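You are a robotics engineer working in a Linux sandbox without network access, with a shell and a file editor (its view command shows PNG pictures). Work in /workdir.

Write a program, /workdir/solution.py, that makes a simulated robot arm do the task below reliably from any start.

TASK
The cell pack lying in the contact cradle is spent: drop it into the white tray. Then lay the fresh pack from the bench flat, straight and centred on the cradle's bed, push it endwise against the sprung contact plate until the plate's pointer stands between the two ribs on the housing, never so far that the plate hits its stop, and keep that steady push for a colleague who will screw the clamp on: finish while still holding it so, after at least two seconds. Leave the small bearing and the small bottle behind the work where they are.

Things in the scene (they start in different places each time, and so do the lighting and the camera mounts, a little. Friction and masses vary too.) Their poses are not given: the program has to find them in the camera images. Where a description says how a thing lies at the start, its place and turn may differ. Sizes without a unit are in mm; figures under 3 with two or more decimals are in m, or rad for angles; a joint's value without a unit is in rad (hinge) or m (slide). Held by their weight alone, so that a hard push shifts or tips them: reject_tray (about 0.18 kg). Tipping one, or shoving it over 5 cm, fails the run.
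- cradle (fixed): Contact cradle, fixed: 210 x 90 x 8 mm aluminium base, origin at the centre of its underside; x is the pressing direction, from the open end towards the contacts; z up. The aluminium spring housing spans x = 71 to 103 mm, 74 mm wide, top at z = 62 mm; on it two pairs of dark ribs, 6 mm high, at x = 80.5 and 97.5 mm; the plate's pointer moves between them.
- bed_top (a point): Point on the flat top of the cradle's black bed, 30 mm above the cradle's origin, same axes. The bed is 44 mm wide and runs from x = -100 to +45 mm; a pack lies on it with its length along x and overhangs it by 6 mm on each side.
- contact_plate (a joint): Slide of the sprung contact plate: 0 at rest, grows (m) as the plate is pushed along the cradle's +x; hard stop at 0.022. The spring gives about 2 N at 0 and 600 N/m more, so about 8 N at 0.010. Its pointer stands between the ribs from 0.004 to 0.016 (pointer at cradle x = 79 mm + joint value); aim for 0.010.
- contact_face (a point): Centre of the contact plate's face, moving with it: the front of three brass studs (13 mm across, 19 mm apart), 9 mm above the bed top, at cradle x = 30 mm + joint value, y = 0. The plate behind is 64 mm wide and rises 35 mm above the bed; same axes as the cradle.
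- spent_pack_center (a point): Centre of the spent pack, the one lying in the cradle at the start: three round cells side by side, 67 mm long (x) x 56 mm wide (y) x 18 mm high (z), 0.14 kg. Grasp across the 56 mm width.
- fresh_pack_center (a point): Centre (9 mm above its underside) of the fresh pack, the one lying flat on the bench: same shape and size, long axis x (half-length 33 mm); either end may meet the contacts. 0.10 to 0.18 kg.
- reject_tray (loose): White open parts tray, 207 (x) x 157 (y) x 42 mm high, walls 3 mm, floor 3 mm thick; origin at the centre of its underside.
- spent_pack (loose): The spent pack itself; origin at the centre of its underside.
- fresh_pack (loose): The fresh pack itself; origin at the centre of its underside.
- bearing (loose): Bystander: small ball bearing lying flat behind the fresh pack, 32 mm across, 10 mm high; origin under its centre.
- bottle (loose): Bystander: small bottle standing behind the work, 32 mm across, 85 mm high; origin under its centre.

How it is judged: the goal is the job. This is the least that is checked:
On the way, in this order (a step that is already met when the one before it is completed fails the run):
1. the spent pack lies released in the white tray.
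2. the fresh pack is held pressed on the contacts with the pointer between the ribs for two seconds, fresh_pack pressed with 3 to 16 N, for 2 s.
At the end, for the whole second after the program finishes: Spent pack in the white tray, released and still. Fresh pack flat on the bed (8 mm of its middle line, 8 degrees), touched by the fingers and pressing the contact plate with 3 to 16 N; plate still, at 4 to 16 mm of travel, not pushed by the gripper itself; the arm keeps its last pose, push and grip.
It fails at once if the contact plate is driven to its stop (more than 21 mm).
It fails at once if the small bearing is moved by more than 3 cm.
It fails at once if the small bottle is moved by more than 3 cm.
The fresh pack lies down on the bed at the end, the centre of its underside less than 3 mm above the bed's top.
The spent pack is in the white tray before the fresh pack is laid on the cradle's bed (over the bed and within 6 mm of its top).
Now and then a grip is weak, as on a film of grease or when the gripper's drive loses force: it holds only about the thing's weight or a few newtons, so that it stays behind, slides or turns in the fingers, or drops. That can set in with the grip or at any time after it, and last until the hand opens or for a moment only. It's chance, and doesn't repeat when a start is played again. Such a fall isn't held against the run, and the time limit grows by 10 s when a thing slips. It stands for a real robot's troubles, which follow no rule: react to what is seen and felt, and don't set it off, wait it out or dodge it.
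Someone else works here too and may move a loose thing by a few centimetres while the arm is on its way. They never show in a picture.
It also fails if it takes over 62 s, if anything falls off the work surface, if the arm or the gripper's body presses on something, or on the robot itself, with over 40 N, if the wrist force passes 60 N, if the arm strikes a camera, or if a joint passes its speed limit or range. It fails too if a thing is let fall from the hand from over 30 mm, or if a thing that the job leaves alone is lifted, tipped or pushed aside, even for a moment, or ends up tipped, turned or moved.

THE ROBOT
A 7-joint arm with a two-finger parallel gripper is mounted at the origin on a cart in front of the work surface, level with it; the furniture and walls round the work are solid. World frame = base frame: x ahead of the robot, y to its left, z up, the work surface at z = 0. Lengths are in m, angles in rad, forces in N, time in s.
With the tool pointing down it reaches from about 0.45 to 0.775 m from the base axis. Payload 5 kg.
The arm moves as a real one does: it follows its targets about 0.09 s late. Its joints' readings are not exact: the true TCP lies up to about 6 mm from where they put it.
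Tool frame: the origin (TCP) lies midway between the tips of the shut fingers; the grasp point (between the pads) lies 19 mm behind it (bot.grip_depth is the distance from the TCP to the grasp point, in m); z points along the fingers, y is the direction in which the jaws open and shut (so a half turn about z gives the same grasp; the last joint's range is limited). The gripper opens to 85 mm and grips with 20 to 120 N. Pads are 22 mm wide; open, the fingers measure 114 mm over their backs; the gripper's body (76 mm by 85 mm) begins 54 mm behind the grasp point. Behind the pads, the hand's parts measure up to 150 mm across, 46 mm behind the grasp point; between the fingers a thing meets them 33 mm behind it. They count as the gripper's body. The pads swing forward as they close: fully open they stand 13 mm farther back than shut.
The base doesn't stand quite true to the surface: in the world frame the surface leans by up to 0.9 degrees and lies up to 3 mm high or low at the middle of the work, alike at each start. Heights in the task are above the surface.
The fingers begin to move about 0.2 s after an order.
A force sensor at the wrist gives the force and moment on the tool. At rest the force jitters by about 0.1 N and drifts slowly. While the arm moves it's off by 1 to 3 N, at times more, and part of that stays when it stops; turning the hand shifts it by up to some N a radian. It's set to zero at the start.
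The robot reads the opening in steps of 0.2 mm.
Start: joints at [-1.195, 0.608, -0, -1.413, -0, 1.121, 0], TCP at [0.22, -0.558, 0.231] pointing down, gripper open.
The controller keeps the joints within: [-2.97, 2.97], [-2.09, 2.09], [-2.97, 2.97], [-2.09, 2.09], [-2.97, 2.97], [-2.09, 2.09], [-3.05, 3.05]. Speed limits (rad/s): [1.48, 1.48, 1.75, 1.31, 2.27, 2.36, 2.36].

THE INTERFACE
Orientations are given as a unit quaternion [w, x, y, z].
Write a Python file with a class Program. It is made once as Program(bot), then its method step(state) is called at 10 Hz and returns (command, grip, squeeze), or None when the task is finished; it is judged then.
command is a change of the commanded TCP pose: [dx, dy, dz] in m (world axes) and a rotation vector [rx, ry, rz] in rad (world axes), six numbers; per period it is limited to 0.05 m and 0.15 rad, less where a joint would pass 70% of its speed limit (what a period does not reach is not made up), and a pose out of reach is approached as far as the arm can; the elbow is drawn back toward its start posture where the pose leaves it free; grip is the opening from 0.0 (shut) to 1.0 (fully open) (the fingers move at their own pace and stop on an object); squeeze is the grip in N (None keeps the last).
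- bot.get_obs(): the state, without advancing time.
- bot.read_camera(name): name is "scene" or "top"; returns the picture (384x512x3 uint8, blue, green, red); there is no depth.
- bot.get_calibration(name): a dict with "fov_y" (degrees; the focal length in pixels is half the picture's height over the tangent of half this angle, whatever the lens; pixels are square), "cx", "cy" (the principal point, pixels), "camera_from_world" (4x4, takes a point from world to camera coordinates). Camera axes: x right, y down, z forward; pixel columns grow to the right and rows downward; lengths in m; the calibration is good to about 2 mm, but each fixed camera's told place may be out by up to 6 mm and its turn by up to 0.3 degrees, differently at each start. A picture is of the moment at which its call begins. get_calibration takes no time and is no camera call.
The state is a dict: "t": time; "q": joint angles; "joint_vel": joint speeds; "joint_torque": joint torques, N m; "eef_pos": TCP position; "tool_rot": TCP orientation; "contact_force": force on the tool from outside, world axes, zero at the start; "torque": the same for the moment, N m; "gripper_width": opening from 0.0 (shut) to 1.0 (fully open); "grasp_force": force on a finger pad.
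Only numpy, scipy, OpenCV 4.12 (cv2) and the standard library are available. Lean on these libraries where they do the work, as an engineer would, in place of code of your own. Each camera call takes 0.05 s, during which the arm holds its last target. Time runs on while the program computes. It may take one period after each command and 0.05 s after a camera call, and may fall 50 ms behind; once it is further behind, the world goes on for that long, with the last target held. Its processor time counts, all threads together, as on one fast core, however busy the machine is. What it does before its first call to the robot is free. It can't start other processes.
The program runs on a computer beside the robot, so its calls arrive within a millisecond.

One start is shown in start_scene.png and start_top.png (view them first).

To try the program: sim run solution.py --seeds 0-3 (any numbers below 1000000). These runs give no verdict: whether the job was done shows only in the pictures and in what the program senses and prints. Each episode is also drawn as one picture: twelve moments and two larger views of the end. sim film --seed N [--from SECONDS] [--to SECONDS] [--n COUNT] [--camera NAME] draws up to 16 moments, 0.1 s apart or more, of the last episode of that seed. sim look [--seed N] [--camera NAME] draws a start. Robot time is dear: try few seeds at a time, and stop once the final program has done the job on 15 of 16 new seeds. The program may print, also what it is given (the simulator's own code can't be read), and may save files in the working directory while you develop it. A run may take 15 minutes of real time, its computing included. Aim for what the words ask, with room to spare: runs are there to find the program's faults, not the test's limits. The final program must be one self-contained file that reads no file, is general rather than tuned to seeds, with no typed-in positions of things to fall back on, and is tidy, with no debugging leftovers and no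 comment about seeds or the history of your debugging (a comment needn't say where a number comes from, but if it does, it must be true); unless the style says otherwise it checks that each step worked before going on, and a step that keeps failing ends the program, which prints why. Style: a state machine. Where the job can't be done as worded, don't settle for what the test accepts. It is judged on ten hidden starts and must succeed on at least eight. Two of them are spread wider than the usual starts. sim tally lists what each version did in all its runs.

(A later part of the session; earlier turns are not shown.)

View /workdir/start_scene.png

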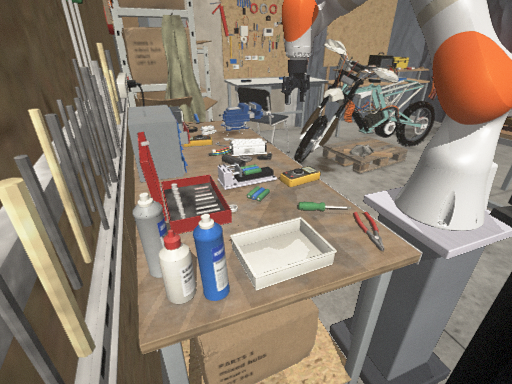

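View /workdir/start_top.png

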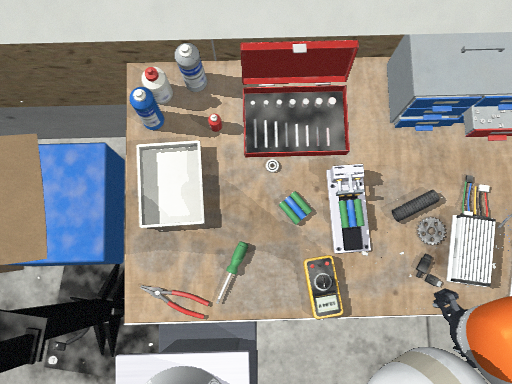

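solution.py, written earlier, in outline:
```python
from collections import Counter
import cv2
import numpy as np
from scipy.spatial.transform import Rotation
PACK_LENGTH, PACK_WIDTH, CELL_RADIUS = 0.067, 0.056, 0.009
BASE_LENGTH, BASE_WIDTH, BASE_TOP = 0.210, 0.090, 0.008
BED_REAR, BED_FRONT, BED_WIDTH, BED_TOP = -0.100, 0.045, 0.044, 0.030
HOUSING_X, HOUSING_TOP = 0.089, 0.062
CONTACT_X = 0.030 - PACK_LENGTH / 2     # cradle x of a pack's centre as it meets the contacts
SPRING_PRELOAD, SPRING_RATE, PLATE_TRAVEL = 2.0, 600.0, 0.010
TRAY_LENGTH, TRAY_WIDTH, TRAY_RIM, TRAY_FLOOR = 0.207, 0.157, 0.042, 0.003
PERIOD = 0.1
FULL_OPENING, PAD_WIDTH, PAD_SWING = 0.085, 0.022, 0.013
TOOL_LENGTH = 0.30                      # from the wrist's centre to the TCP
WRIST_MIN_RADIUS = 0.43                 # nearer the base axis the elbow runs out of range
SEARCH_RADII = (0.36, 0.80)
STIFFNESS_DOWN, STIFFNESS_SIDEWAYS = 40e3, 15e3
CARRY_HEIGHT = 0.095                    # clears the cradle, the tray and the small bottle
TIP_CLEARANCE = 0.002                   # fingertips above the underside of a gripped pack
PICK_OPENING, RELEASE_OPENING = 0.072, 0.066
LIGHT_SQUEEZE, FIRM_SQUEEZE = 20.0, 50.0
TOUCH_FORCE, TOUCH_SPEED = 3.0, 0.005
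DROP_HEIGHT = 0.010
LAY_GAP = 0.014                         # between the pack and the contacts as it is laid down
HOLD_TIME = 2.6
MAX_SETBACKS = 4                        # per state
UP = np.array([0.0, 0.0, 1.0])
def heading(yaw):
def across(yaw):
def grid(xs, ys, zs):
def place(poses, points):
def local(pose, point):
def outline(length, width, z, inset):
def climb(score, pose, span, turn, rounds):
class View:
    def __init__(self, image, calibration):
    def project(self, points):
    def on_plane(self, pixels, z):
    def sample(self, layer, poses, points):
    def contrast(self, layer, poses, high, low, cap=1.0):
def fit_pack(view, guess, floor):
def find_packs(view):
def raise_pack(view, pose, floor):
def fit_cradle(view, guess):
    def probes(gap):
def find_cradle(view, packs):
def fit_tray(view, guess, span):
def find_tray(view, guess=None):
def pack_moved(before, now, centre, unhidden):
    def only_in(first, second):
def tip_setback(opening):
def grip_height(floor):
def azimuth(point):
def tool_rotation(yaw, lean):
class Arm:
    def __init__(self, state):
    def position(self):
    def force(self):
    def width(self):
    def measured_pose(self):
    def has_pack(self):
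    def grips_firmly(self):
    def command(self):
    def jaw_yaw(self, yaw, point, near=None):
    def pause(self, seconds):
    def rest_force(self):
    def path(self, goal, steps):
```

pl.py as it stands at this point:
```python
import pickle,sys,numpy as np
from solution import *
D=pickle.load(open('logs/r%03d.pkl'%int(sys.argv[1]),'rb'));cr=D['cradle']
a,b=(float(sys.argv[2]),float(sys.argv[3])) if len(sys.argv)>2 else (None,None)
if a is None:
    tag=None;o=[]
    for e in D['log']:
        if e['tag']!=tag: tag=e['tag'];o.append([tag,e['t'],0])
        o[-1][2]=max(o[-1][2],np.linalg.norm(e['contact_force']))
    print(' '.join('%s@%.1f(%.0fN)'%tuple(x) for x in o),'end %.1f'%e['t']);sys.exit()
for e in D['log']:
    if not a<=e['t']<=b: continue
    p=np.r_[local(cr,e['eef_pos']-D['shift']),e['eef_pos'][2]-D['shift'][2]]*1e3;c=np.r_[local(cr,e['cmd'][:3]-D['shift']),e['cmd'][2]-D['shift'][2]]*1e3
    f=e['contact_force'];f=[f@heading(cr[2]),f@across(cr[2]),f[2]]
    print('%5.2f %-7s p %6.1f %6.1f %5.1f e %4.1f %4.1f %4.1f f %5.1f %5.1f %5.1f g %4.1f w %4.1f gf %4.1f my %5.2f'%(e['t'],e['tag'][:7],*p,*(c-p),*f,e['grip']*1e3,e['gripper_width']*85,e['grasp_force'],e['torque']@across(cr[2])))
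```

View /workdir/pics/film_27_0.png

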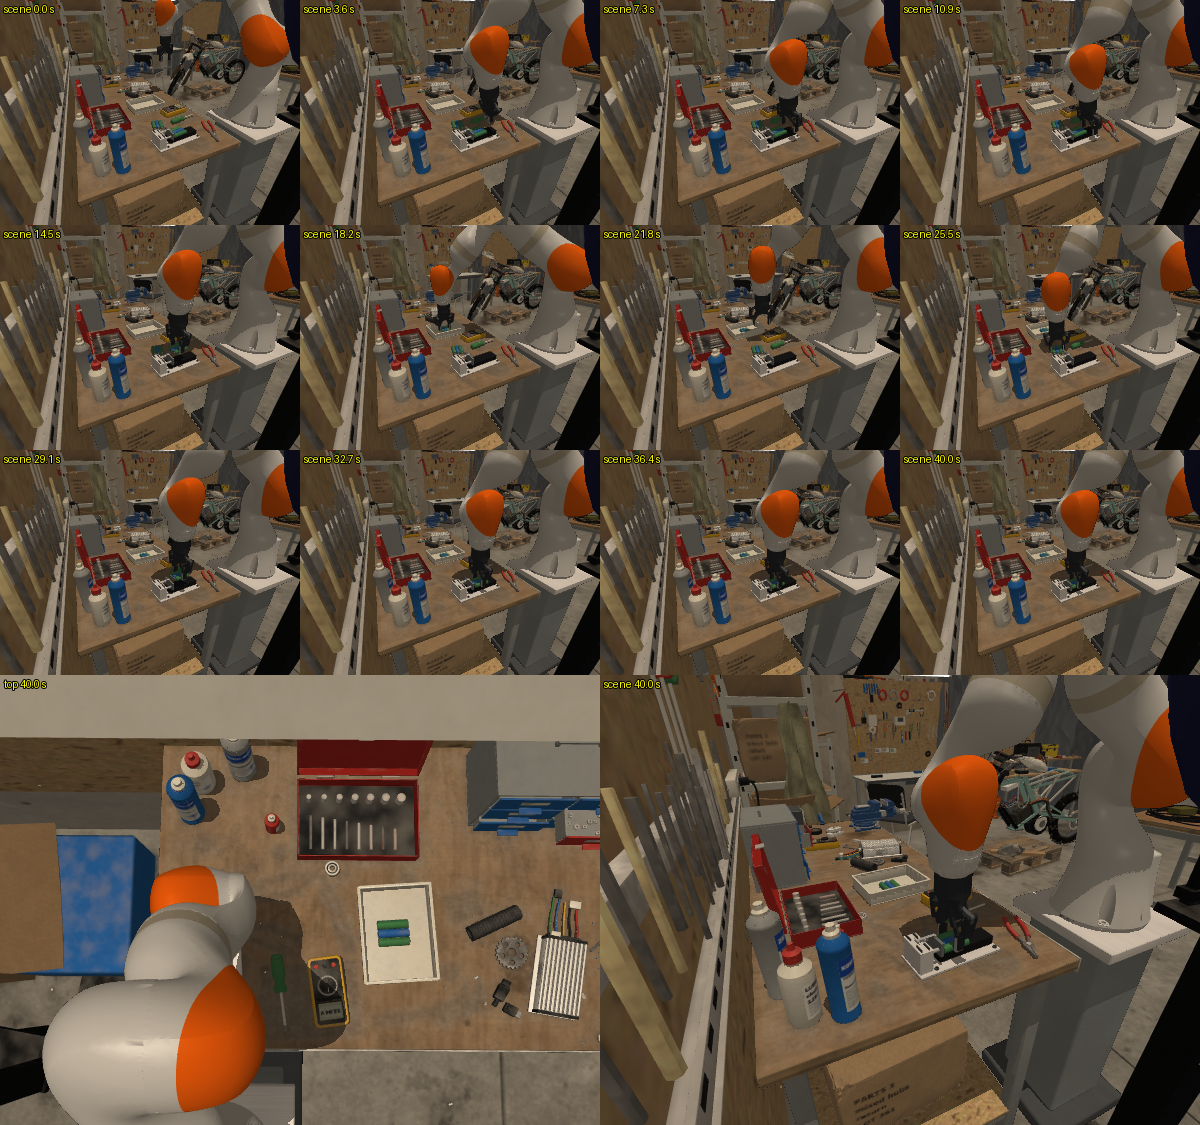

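```bash
cd /workdir; python3 pl.py 1 23.6 26.9;python3 pl.py 1 27.8 33.0; cat > vw.py <<'E'
import pickle,sys,numpy as np,cv2
from solution import *
ims=[]
for n in sys.argv[1:]:
  D=pickle.load(open('logs/r%03d.pkl'%int(n),'rb'))
  for t,tag,name,im,cal in D['views']:
    c=im[120:300,150:390] if name=='scene' else im[90:315,110:410]
    c=cv2.resize(c,(480,360),interpolation=cv2.INTER_CUBIC); cv2.putText(c,'%s %.1f %s'%(n,t,tag),(5,18),0,.6,(0,255,255),2); ims.append(c)
while len(ims)%4: ims.append(ims[0]*0)
cv2.imwrite('o.png',np.vstack([np.hstack(ims[i:i+4]) for i in range(0,len(ims),4)]))
E
python3 vw.py 1
```

View /workdir/o.png

```text
23.68 pick    p   15.2  134.0  51.3 e -0.1  0.0 18.2 f   0.3   0.5  -2.0 g  0.0 w 53.3 gf 52.7 my  0.00
23.78 pick    p   15.3  133.9  73.2 e -0.2  0.1 14.5 f   0.6  -0.4  -0.5 g  0.0 w 53.3 gf 52.7 my -0.01
23.88 pick    p   15.4  133.9  88.5 e -0.3  0.2  6.5 f   0.3   0.6  -0.3 g  0.0 w 53.3 gf 52.7 my -0.00
23.98 lay     p   15.2  133.6  94.4 e -0.4 -0.7  0.6 f   0.4   1.0  -0.2 g  0.0 w 54.5 gf 15.6 my -0.02
24.08 lay     p   14.6  131.9  95.0 e -0.6 -2.5  0.0 f   0.1   0.3  -2.0 g  0.0 w 53.1 gf 57.8 my -0.01
24.18 lay     p   13.6  128.1  95.0 e -1.0 -4.0  0.0 f   0.2   0.5  -1.0 g  0.0 w 53.1 gf 55.5 my  0.01
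24.28 lay     p   12.2  122.4  94.9 e -1.3 -5.3  0.1 f   0.8   0.0  -1.5 g  0.0 w 53.1 gf 55.5 my -0.01
24.38 lay     p   10.5  115.2  94.9 e -1.5 -6.4  0.1 f   0.2   0.3  -2.1 g  0.0 w 53.1 gf 55.5 my -0.02
24.48 lay     p    8.4  106.6  94.9 e -1.7 -7.3  0.1 f   1.5   0.6  -1.8 g  0.0 w 53.1 gf 55.5 my -0.02
24.58 lay     p    6.0   96.9  94.9 e -1.9 -7.9  0.1 f   0.4   0.7  -2.2 g  0.0 w 53.1 gf 55.5 my -0.01
24.68 lay     p    3.5   86.5  94.9 e -2.0 -8.4  0.1 f   0.8   0.9  -1.7 g  0.0 w 53.1 gf 55.5 my -0.01
24.78 lay     p    0.9   75.6  94.9 e -2.1 -8.6  0.1 f   1.0   1.2  -2.6 g  0.0 w 53.1 gf 55.5 my -0.00
24.88 lay     p   -1.8   64.5  94.9 e -2.1 -8.6  0.1 f   0.6   0.5  -1.8 g  0.0 w 53.1 gf 55.5 my -0.01
24.98 lay     p   -4.5   53.5  94.9 e -2.0 -8.4  0.1 f   0.9  -0.0  -2.2 g  0.0 w 53.1 gf 55.5 my -0.02
25.08 lay     p   -7.1   42.8  94.9 e -1.9 -8.0  0.1 f   1.4   1.0  -0.8 g  0.0 w 53.1 gf 55.5 my  0.00
25.18 lay     p   -9.6   32.7  94.9 e -1.8 -7.4  0.1 f   0.8   0.8  -1.8 g  0.0 w 53.1 gf 55.5 my -0.00
25.28 lay     p  -11.8   23.5  94.9 e -1.6 -6.5  0.1 f   0.9   0.5  -1.4 g  0.0 w 53.1 gf 55.5 my -0.00
25.38 lay     p  -13.8   15.4  94.9 e -1.3 -5.5  0.1 f  -0.1   0.9  -1.7 g  0.0 w 53.1 gf 55.5 my  0.00
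25.48 lay     p  -15.4    8.8  94.9 e -1.0 -4.2  0.1 f   0.3   0.2  -1.9 g  0.0 w 53.1 gf 55.5 my  0.01
25.58 lay     p  -16.6    4.0  94.9 e -0.6 -2.8  0.1 f   0.6   0.7  -1.6 g  0.0 w 53.1 gf 55.5 my  0.01
25.68 lay     p  -17.3    1.1  94.9 e -0.2 -1.1  0.1 f   0.7   0.5  -1.7 g  0.0 w 53.1 gf 55.5 my -0.01
25.78 lay     p  -17.5    0.1  94.9 e  0.0 -0.1  0.1 f   0.5   0.8  -1.3 g  0.0 w 53.1 gf 55.5 my  0.00
25.88 lay     p  -17.6    0.0  94.9 e  0.1 -0.0  0.1 f   0.6   1.0  -1.6 g  0.0 w 53.1 gf 55.5 my -0.02
25.98 lay     p  -17.5   -0.0  94.2 e -0.0  0.0 -1.7 f   0.7   0.9  -1.1 g  0.0 w 53.1 gf 55.5 my -0.01
26.08 lay     p  -17.4   -0.0  90.6 e -0.1  0.0 -4.7 f   1.0   0.6  -0.7 g  0.0 w 53.1 gf 55.5 my -0.01
26.18 lay     p  -17.4   -0.0  83.6 e -0.1  0.0 -6.9 f   0.7   0.8  -1.3 g  0.0 w 53.1 gf 55.5 my -0.02
26.28 lay     p  -17.5   -0.0  74.1 e -0.0  0.0 -8.0 f   0.7   0.4  -1.5 g  0.0 w 53.1 gf 55.5 my  0.00
26.38 lay     p  -17.5    0.0  63.6 e -0.0 -0.0 -8.1 f   0.1   0.8  -1.6 g  0.0 w 53.1 gf 55.5 my -0.00
26.48 lay     p  -17.5    0.0  53.4 e  0.0 -0.0 -7.2 f   0.5   1.2  -2.2 g  0.0 w 53.1 gf 55.5 my -0.00
26.58 lay     p  -17.6    0.1  44.9 e  0.1 -0.1 -5.2 f   0.5   1.1  -2.2 g  0.0 w 53.1 gf 55.5 my -0.01
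26.68 lay     p  -17.6    0.1  39.4 e  0.1 -0.1 -2.2 f   0.5   1.0  -1.8 g  0.0 w 53.1 gf 55.5 my -0.01
26.78 lay     p  -17.6    0.1  37.4 e  0.1 -0.1 -0.1 f   0.4   0.8  -1.8 g  0.0 w 53.1 gf 55.5 my  0.00
26.88 lay     p  -17.6    0.1  37.2 e  0.1 -0.1  0.1 f   0.4   0.5  -1.4 g  0.0 w 53.1 gf 55.5 my  0.00
27.88 regrip  p  -17.5    0.0  33.2 e  0.0 -0.0  0.0 f   0.9   0.9   0.3 g 66.0 w 65.3 gf  0.0 my -0.02
27.98 regrip  p  -17.5   -0.0  33.2 e  0.0  0.0 -0.0 f   0.5   0.8   0.2 g 66.0 w 65.9 gf  0.0 my -0.02
28.08 regrip  p  -17.5    0.0  33.2 e  0.0 -0.0 -0.0 f   0.5   1.0   0.2 g 66.0 w 65.9 gf  0.0 my -0.01
28.18 regrip  p  -17.5   -0.0  32.9 e -0.0  0.0 -0.7 f   0.6   0.9   0.2 g 66.0 w 65.9 gf  0.0 my  0.01
28.28 regrip  p  -17.5   -0.0  32.0 e -0.0  0.0 -0.8 f   0.8   0.6   0.1 g 66.0 w 65.9 gf  0.0 my -0.01
28.38 regrip  p  -17.5   -0.0  31.0 e  0.0  0.0 -0.8 f   0.6   0.1   0.0 g 66.0 w 65.9 gf  0.0 my  0.00
28.48 regrip  p  -17.5    0.0  30.0 e  0.0 -0.0 -0.8 f   0.5   0.5   0.3 g 66.0 w 65.9 gf  0.0 my -0.01
28.58 regrip  p  -17.5   -0.0  29.0 e -0.0  0.0 -0.8 f   0.7   0.5  -0.1 g 66.0 w 65.9 gf  0.0 my -0.01
28.68 regrip  p  -17.5    0.0  28.0 e  0.0 -0.0 -0.8 f   0.4   1.2  -0.3 g 66.0 w 65.9 gf  0.0 my -0.02
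28.78 regrip  p  -17.5    0.0  27.3 e  0.0 -0.0 -0.1 f   0.7   0.8  -0.3 g  0.0 w 65.9 gf  0.0 my -0.03
28.88 regrip  p  -17.5    0.0  27.2 e  0.0 -0.0  0.0 f   0.4   0.7  -0.2 g  0.0 w 65.9 gf  0.0 my -0.00
28.98 regrip  p  -17.5   -0.0  27.3 e -0.0  0.0 -0.0 f  -1.5   0.7  12.3 g  0.0 w 54.3 gf 18.9 my  0.60
29.08 regrip  p  -17.5   -0.0  27.4 e -0.0  0.0 -0.2 f  -0.6   1.5   6.6 g  0.0 w 54.3 gf 19.9 my  0.27
29.18 regrip  p  -17.5   -0.0  27.4 e -0.0  0.0 -0.2 f  -0.7   1.8   6.7 g  0.0 w 54.3 gf 19.9 my  0.24
29.28 regrip  p  -17.5   -0.1  27.8 e -0.0  0.1  0.5 f   0.3   1.1   1.4 g  0.0 w 53.3 gf 52.0 my  0.07
29.38 regrip  p  -17.5    0.0  28.4 e  0.0 -0.0  0.8 f   0.4   0.8  -1.6 g  0.0 w 53.3 gf 52.6 my -0.01
29.48 regrip  p  -17.5    0.0  29.1 e  0.0 -0.0  0.1 f   0.5   0.9  -1.4 g  0.0 w 53.3 gf 52.6 my -0.02
29.58 regrip  p  -17.5    0.0  29.2 e  0.0 -0.0  0.0 f   0.3   0.6  -1.4 g  0.0 w 53.3 gf 52.6 my -0.00
29.68 regrip  p  -17.5    0.0  29.0 e  0.0 -0.0 -0.3 f   0.8   0.9  -1.6 g  0.0 w 53.3 gf 52.6 my -0.01
29.78 regrip  p  -17.5    0.0  28.6 e  0.0 -0.0 -0.3 f   0.4   0.8  -1.5 g  0.0 w 53.3 gf 52.6 my  0.00
29.88 regrip  p  -17.5    0.0  28.1 e  0.0 -0.0 -0.3 f   0.5   1.0  -1.7 g  0.0 w 53.3 gf 52.6 my  0.00
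29.98 regrip  p  -17.5    0.0  27.7 e  0.0 -0.0 -0.4 f  -1.6   2.3   9.8 g  0.0 w 53.3 gf 53.7 my  0.45
30.08 regrip  p  -17.5    0.0  27.9 e  0.0 -0.0  0.9 f   0.2   0.8  -1.8 g  0.0 w 53.3 gf 52.7 my -0.02
30.18 push    p  -17.5    0.0  28.5 e  0.0 -0.0 -0.3 f   0.2   1.0  -1.7 g  0.0 w 53.3 gf 52.7 my -0.00
30.28 push    p  -17.5    0.0  28.2 e  0.0 -0.0  0.0 f   0.4   0.9  -1.7 g  0.0 w 53.3 gf 52.7 my  0.01
30.38 push    p  -17.5    0.0  28.2 e  0.0 -0.0  0.0 f   0.4   1.0  -1.6 g  0.0 w 53.3 gf 52.7 my  0.00
30.48 push    p  -17.5    0.0  28.2 e  0.0 -0.0  0.1 f   0.5   1.1  -1.8 g  0.0 w 53.3 gf 52.7 my -0.01
30.58 push    p  -17.2    0.0  28.2 e  0.7 -0.0  0.1 f   0.5   1.0  -1.3 g  0.0 w 53.3 gf 52.7 my -0.00
30.68 push    p  -16.3    0.0  28.2 e  0.8 -0.0  0.0 f   0.6   1.3  -1.7 g  0.0 w 53.3 gf 52.7 my -0.00
30.78 push    p  -15.3    0.0  28.2 e  0.8 -0.0  0.0 f   0.2   1.1  -1.3 g  0.0 w 53.3 gf 52.7 my  0.01
30.88 push    p  -14.3    0.0  28.2 e  0.8 -0.0  0.1 f   0.5   0.7  -1.2 g  0.0 w 53.3 gf 52.7 my -0.01
30.98 push    p  -13.3    0.0  28.2 e  0.8 -0.0  0.1 f   0.7   0.4  -1.6 g  0.0 w 53.3 gf 52.7 my -0.03
31.08 push    p  -12.3    0.0  28.2 e  0.8 -0.0  0.1 f   0.6   0.9  -1.9 g  0.0 w 53.3 gf 52.7 my -0.02
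31.18 push    p  -11.3    0.0  28.2 e  0.8 -0.0  0.1 f   0.4   1.0  -1.6 g  0.0 w 53.3 gf 52.7 my -0.02
31.28 push    p  -10.3    0.0  28.2 e  0.8 -0.0  0.1 f  -1.5   0.4  -1.0 g  0.0 w 53.3 gf 52.7 my  0.40
31.38 push    p   -9.5    0.0  28.1 e  1.0 -0.0  0.1 f  -2.3   0.3  -0.8 g  0.0 w 53.3 gf 52.7 my  0.52
31.48 push    p   -8.6    0.0  28.1 e  1.1 -0.0  0.1 f  -2.9   1.0  -0.6 g  0.0 w 53.3 gf 52.7 my  0.62
31.58 push    p   -7.6    0.1  28.1 e  1.1 -0.1  0.1 f  -3.6   0.7  -0.6 g  0.0 w 53.3 gf 52.7 my  0.73
31.68 push    p   -6.7    0.1  28.1 e  1.2 -0.1  0.1 f  -4.2   1.0  -0.7 g  0.0 w 53.3 gf 52.8 my  0.86
31.78 push    p   -5.7    0.1  28.1 e  1.2 -0.1  0.1 f  -4.6   1.2  -0.2 g  0.0 w 53.3 gf 52.8 my  0.95
31.88 push    p   -4.8    0.1  28.1 e  1.3 -0.1  0.1 f  -5.5   0.9  -0.1 g  0.0 w 53.3 gf 52.8 my  1.08
31.98 push    p   -3.8    0.1  28.1 e  1.3 -0.1  0.1 f  -5.5   1.3   0.0 g  0.0 w 53.3 gf 52.8 my  1.18
32.08 push    p   -2.9    0.1  28.1 e  1.4 -0.1  0.2 f  -6.3   1.0   0.1 g  0.0 w 53.3 gf 52.8 my  1.30
32.18 push    p   -1.9    0.1  28.0 e  1.4 -0.1  0.2 f  -7.0   1.1   0.7 g  0.0 w 53.3 gf 52.8 my  1.44
32.28 push    p   -1.0    0.1  28.0 e  1.5 -0.1  0.2 f  -7.5   0.9   0.9 g  0.0 w 53.3 gf 52.9 my  1.55
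32.38 push    p   -0.3    0.1  28.0 e  0.8 -0.1  0.2 f  -7.8   1.1   1.3 g  0.0 w 53.3 gf 52.9 my  1.62
32.48 push    p   -0.3    0.1  28.0 e  0.8 -0.1  0.2 f  -8.0   1.2   1.3 g  0.0 w 53.3 gf 52.9 my  1.64
32.58 push    p   -0.3    0.1  28.0 e  0.8 -0.1  0.2 f  -8.2   1.4   1.6 g  0.0 w 53.3 gf 52.9 my  1.64
32.68 push    p   -0.3    0.1  28.0 e  0.8 -0.1  0.2 f  -8.1   1.2   1.2 g  0.0 w 53.3 gf 52.9 my  1.63
32.78 hold    p   -0.3    0.1  28.0 e  0.8 -0.1  0.2 f  -8.3   1.2   1.3 g  0.0 w 53.3 gf 52.9 my  1.64
32.88 hold    p   -0.3    0.1  28.0 e  0.8 -0.1  0.2 f  -8.1   1.2   1.4 g  0.0 w 53.3 gf 52.9 my  1.63
32.98 hold    p   -0.3    0.1  28.0 e  0.8 -0.1  0.2 f  -7.9   1.1   1.5 g  0.0 w 53.3 gf 52.9 my  1.63
```

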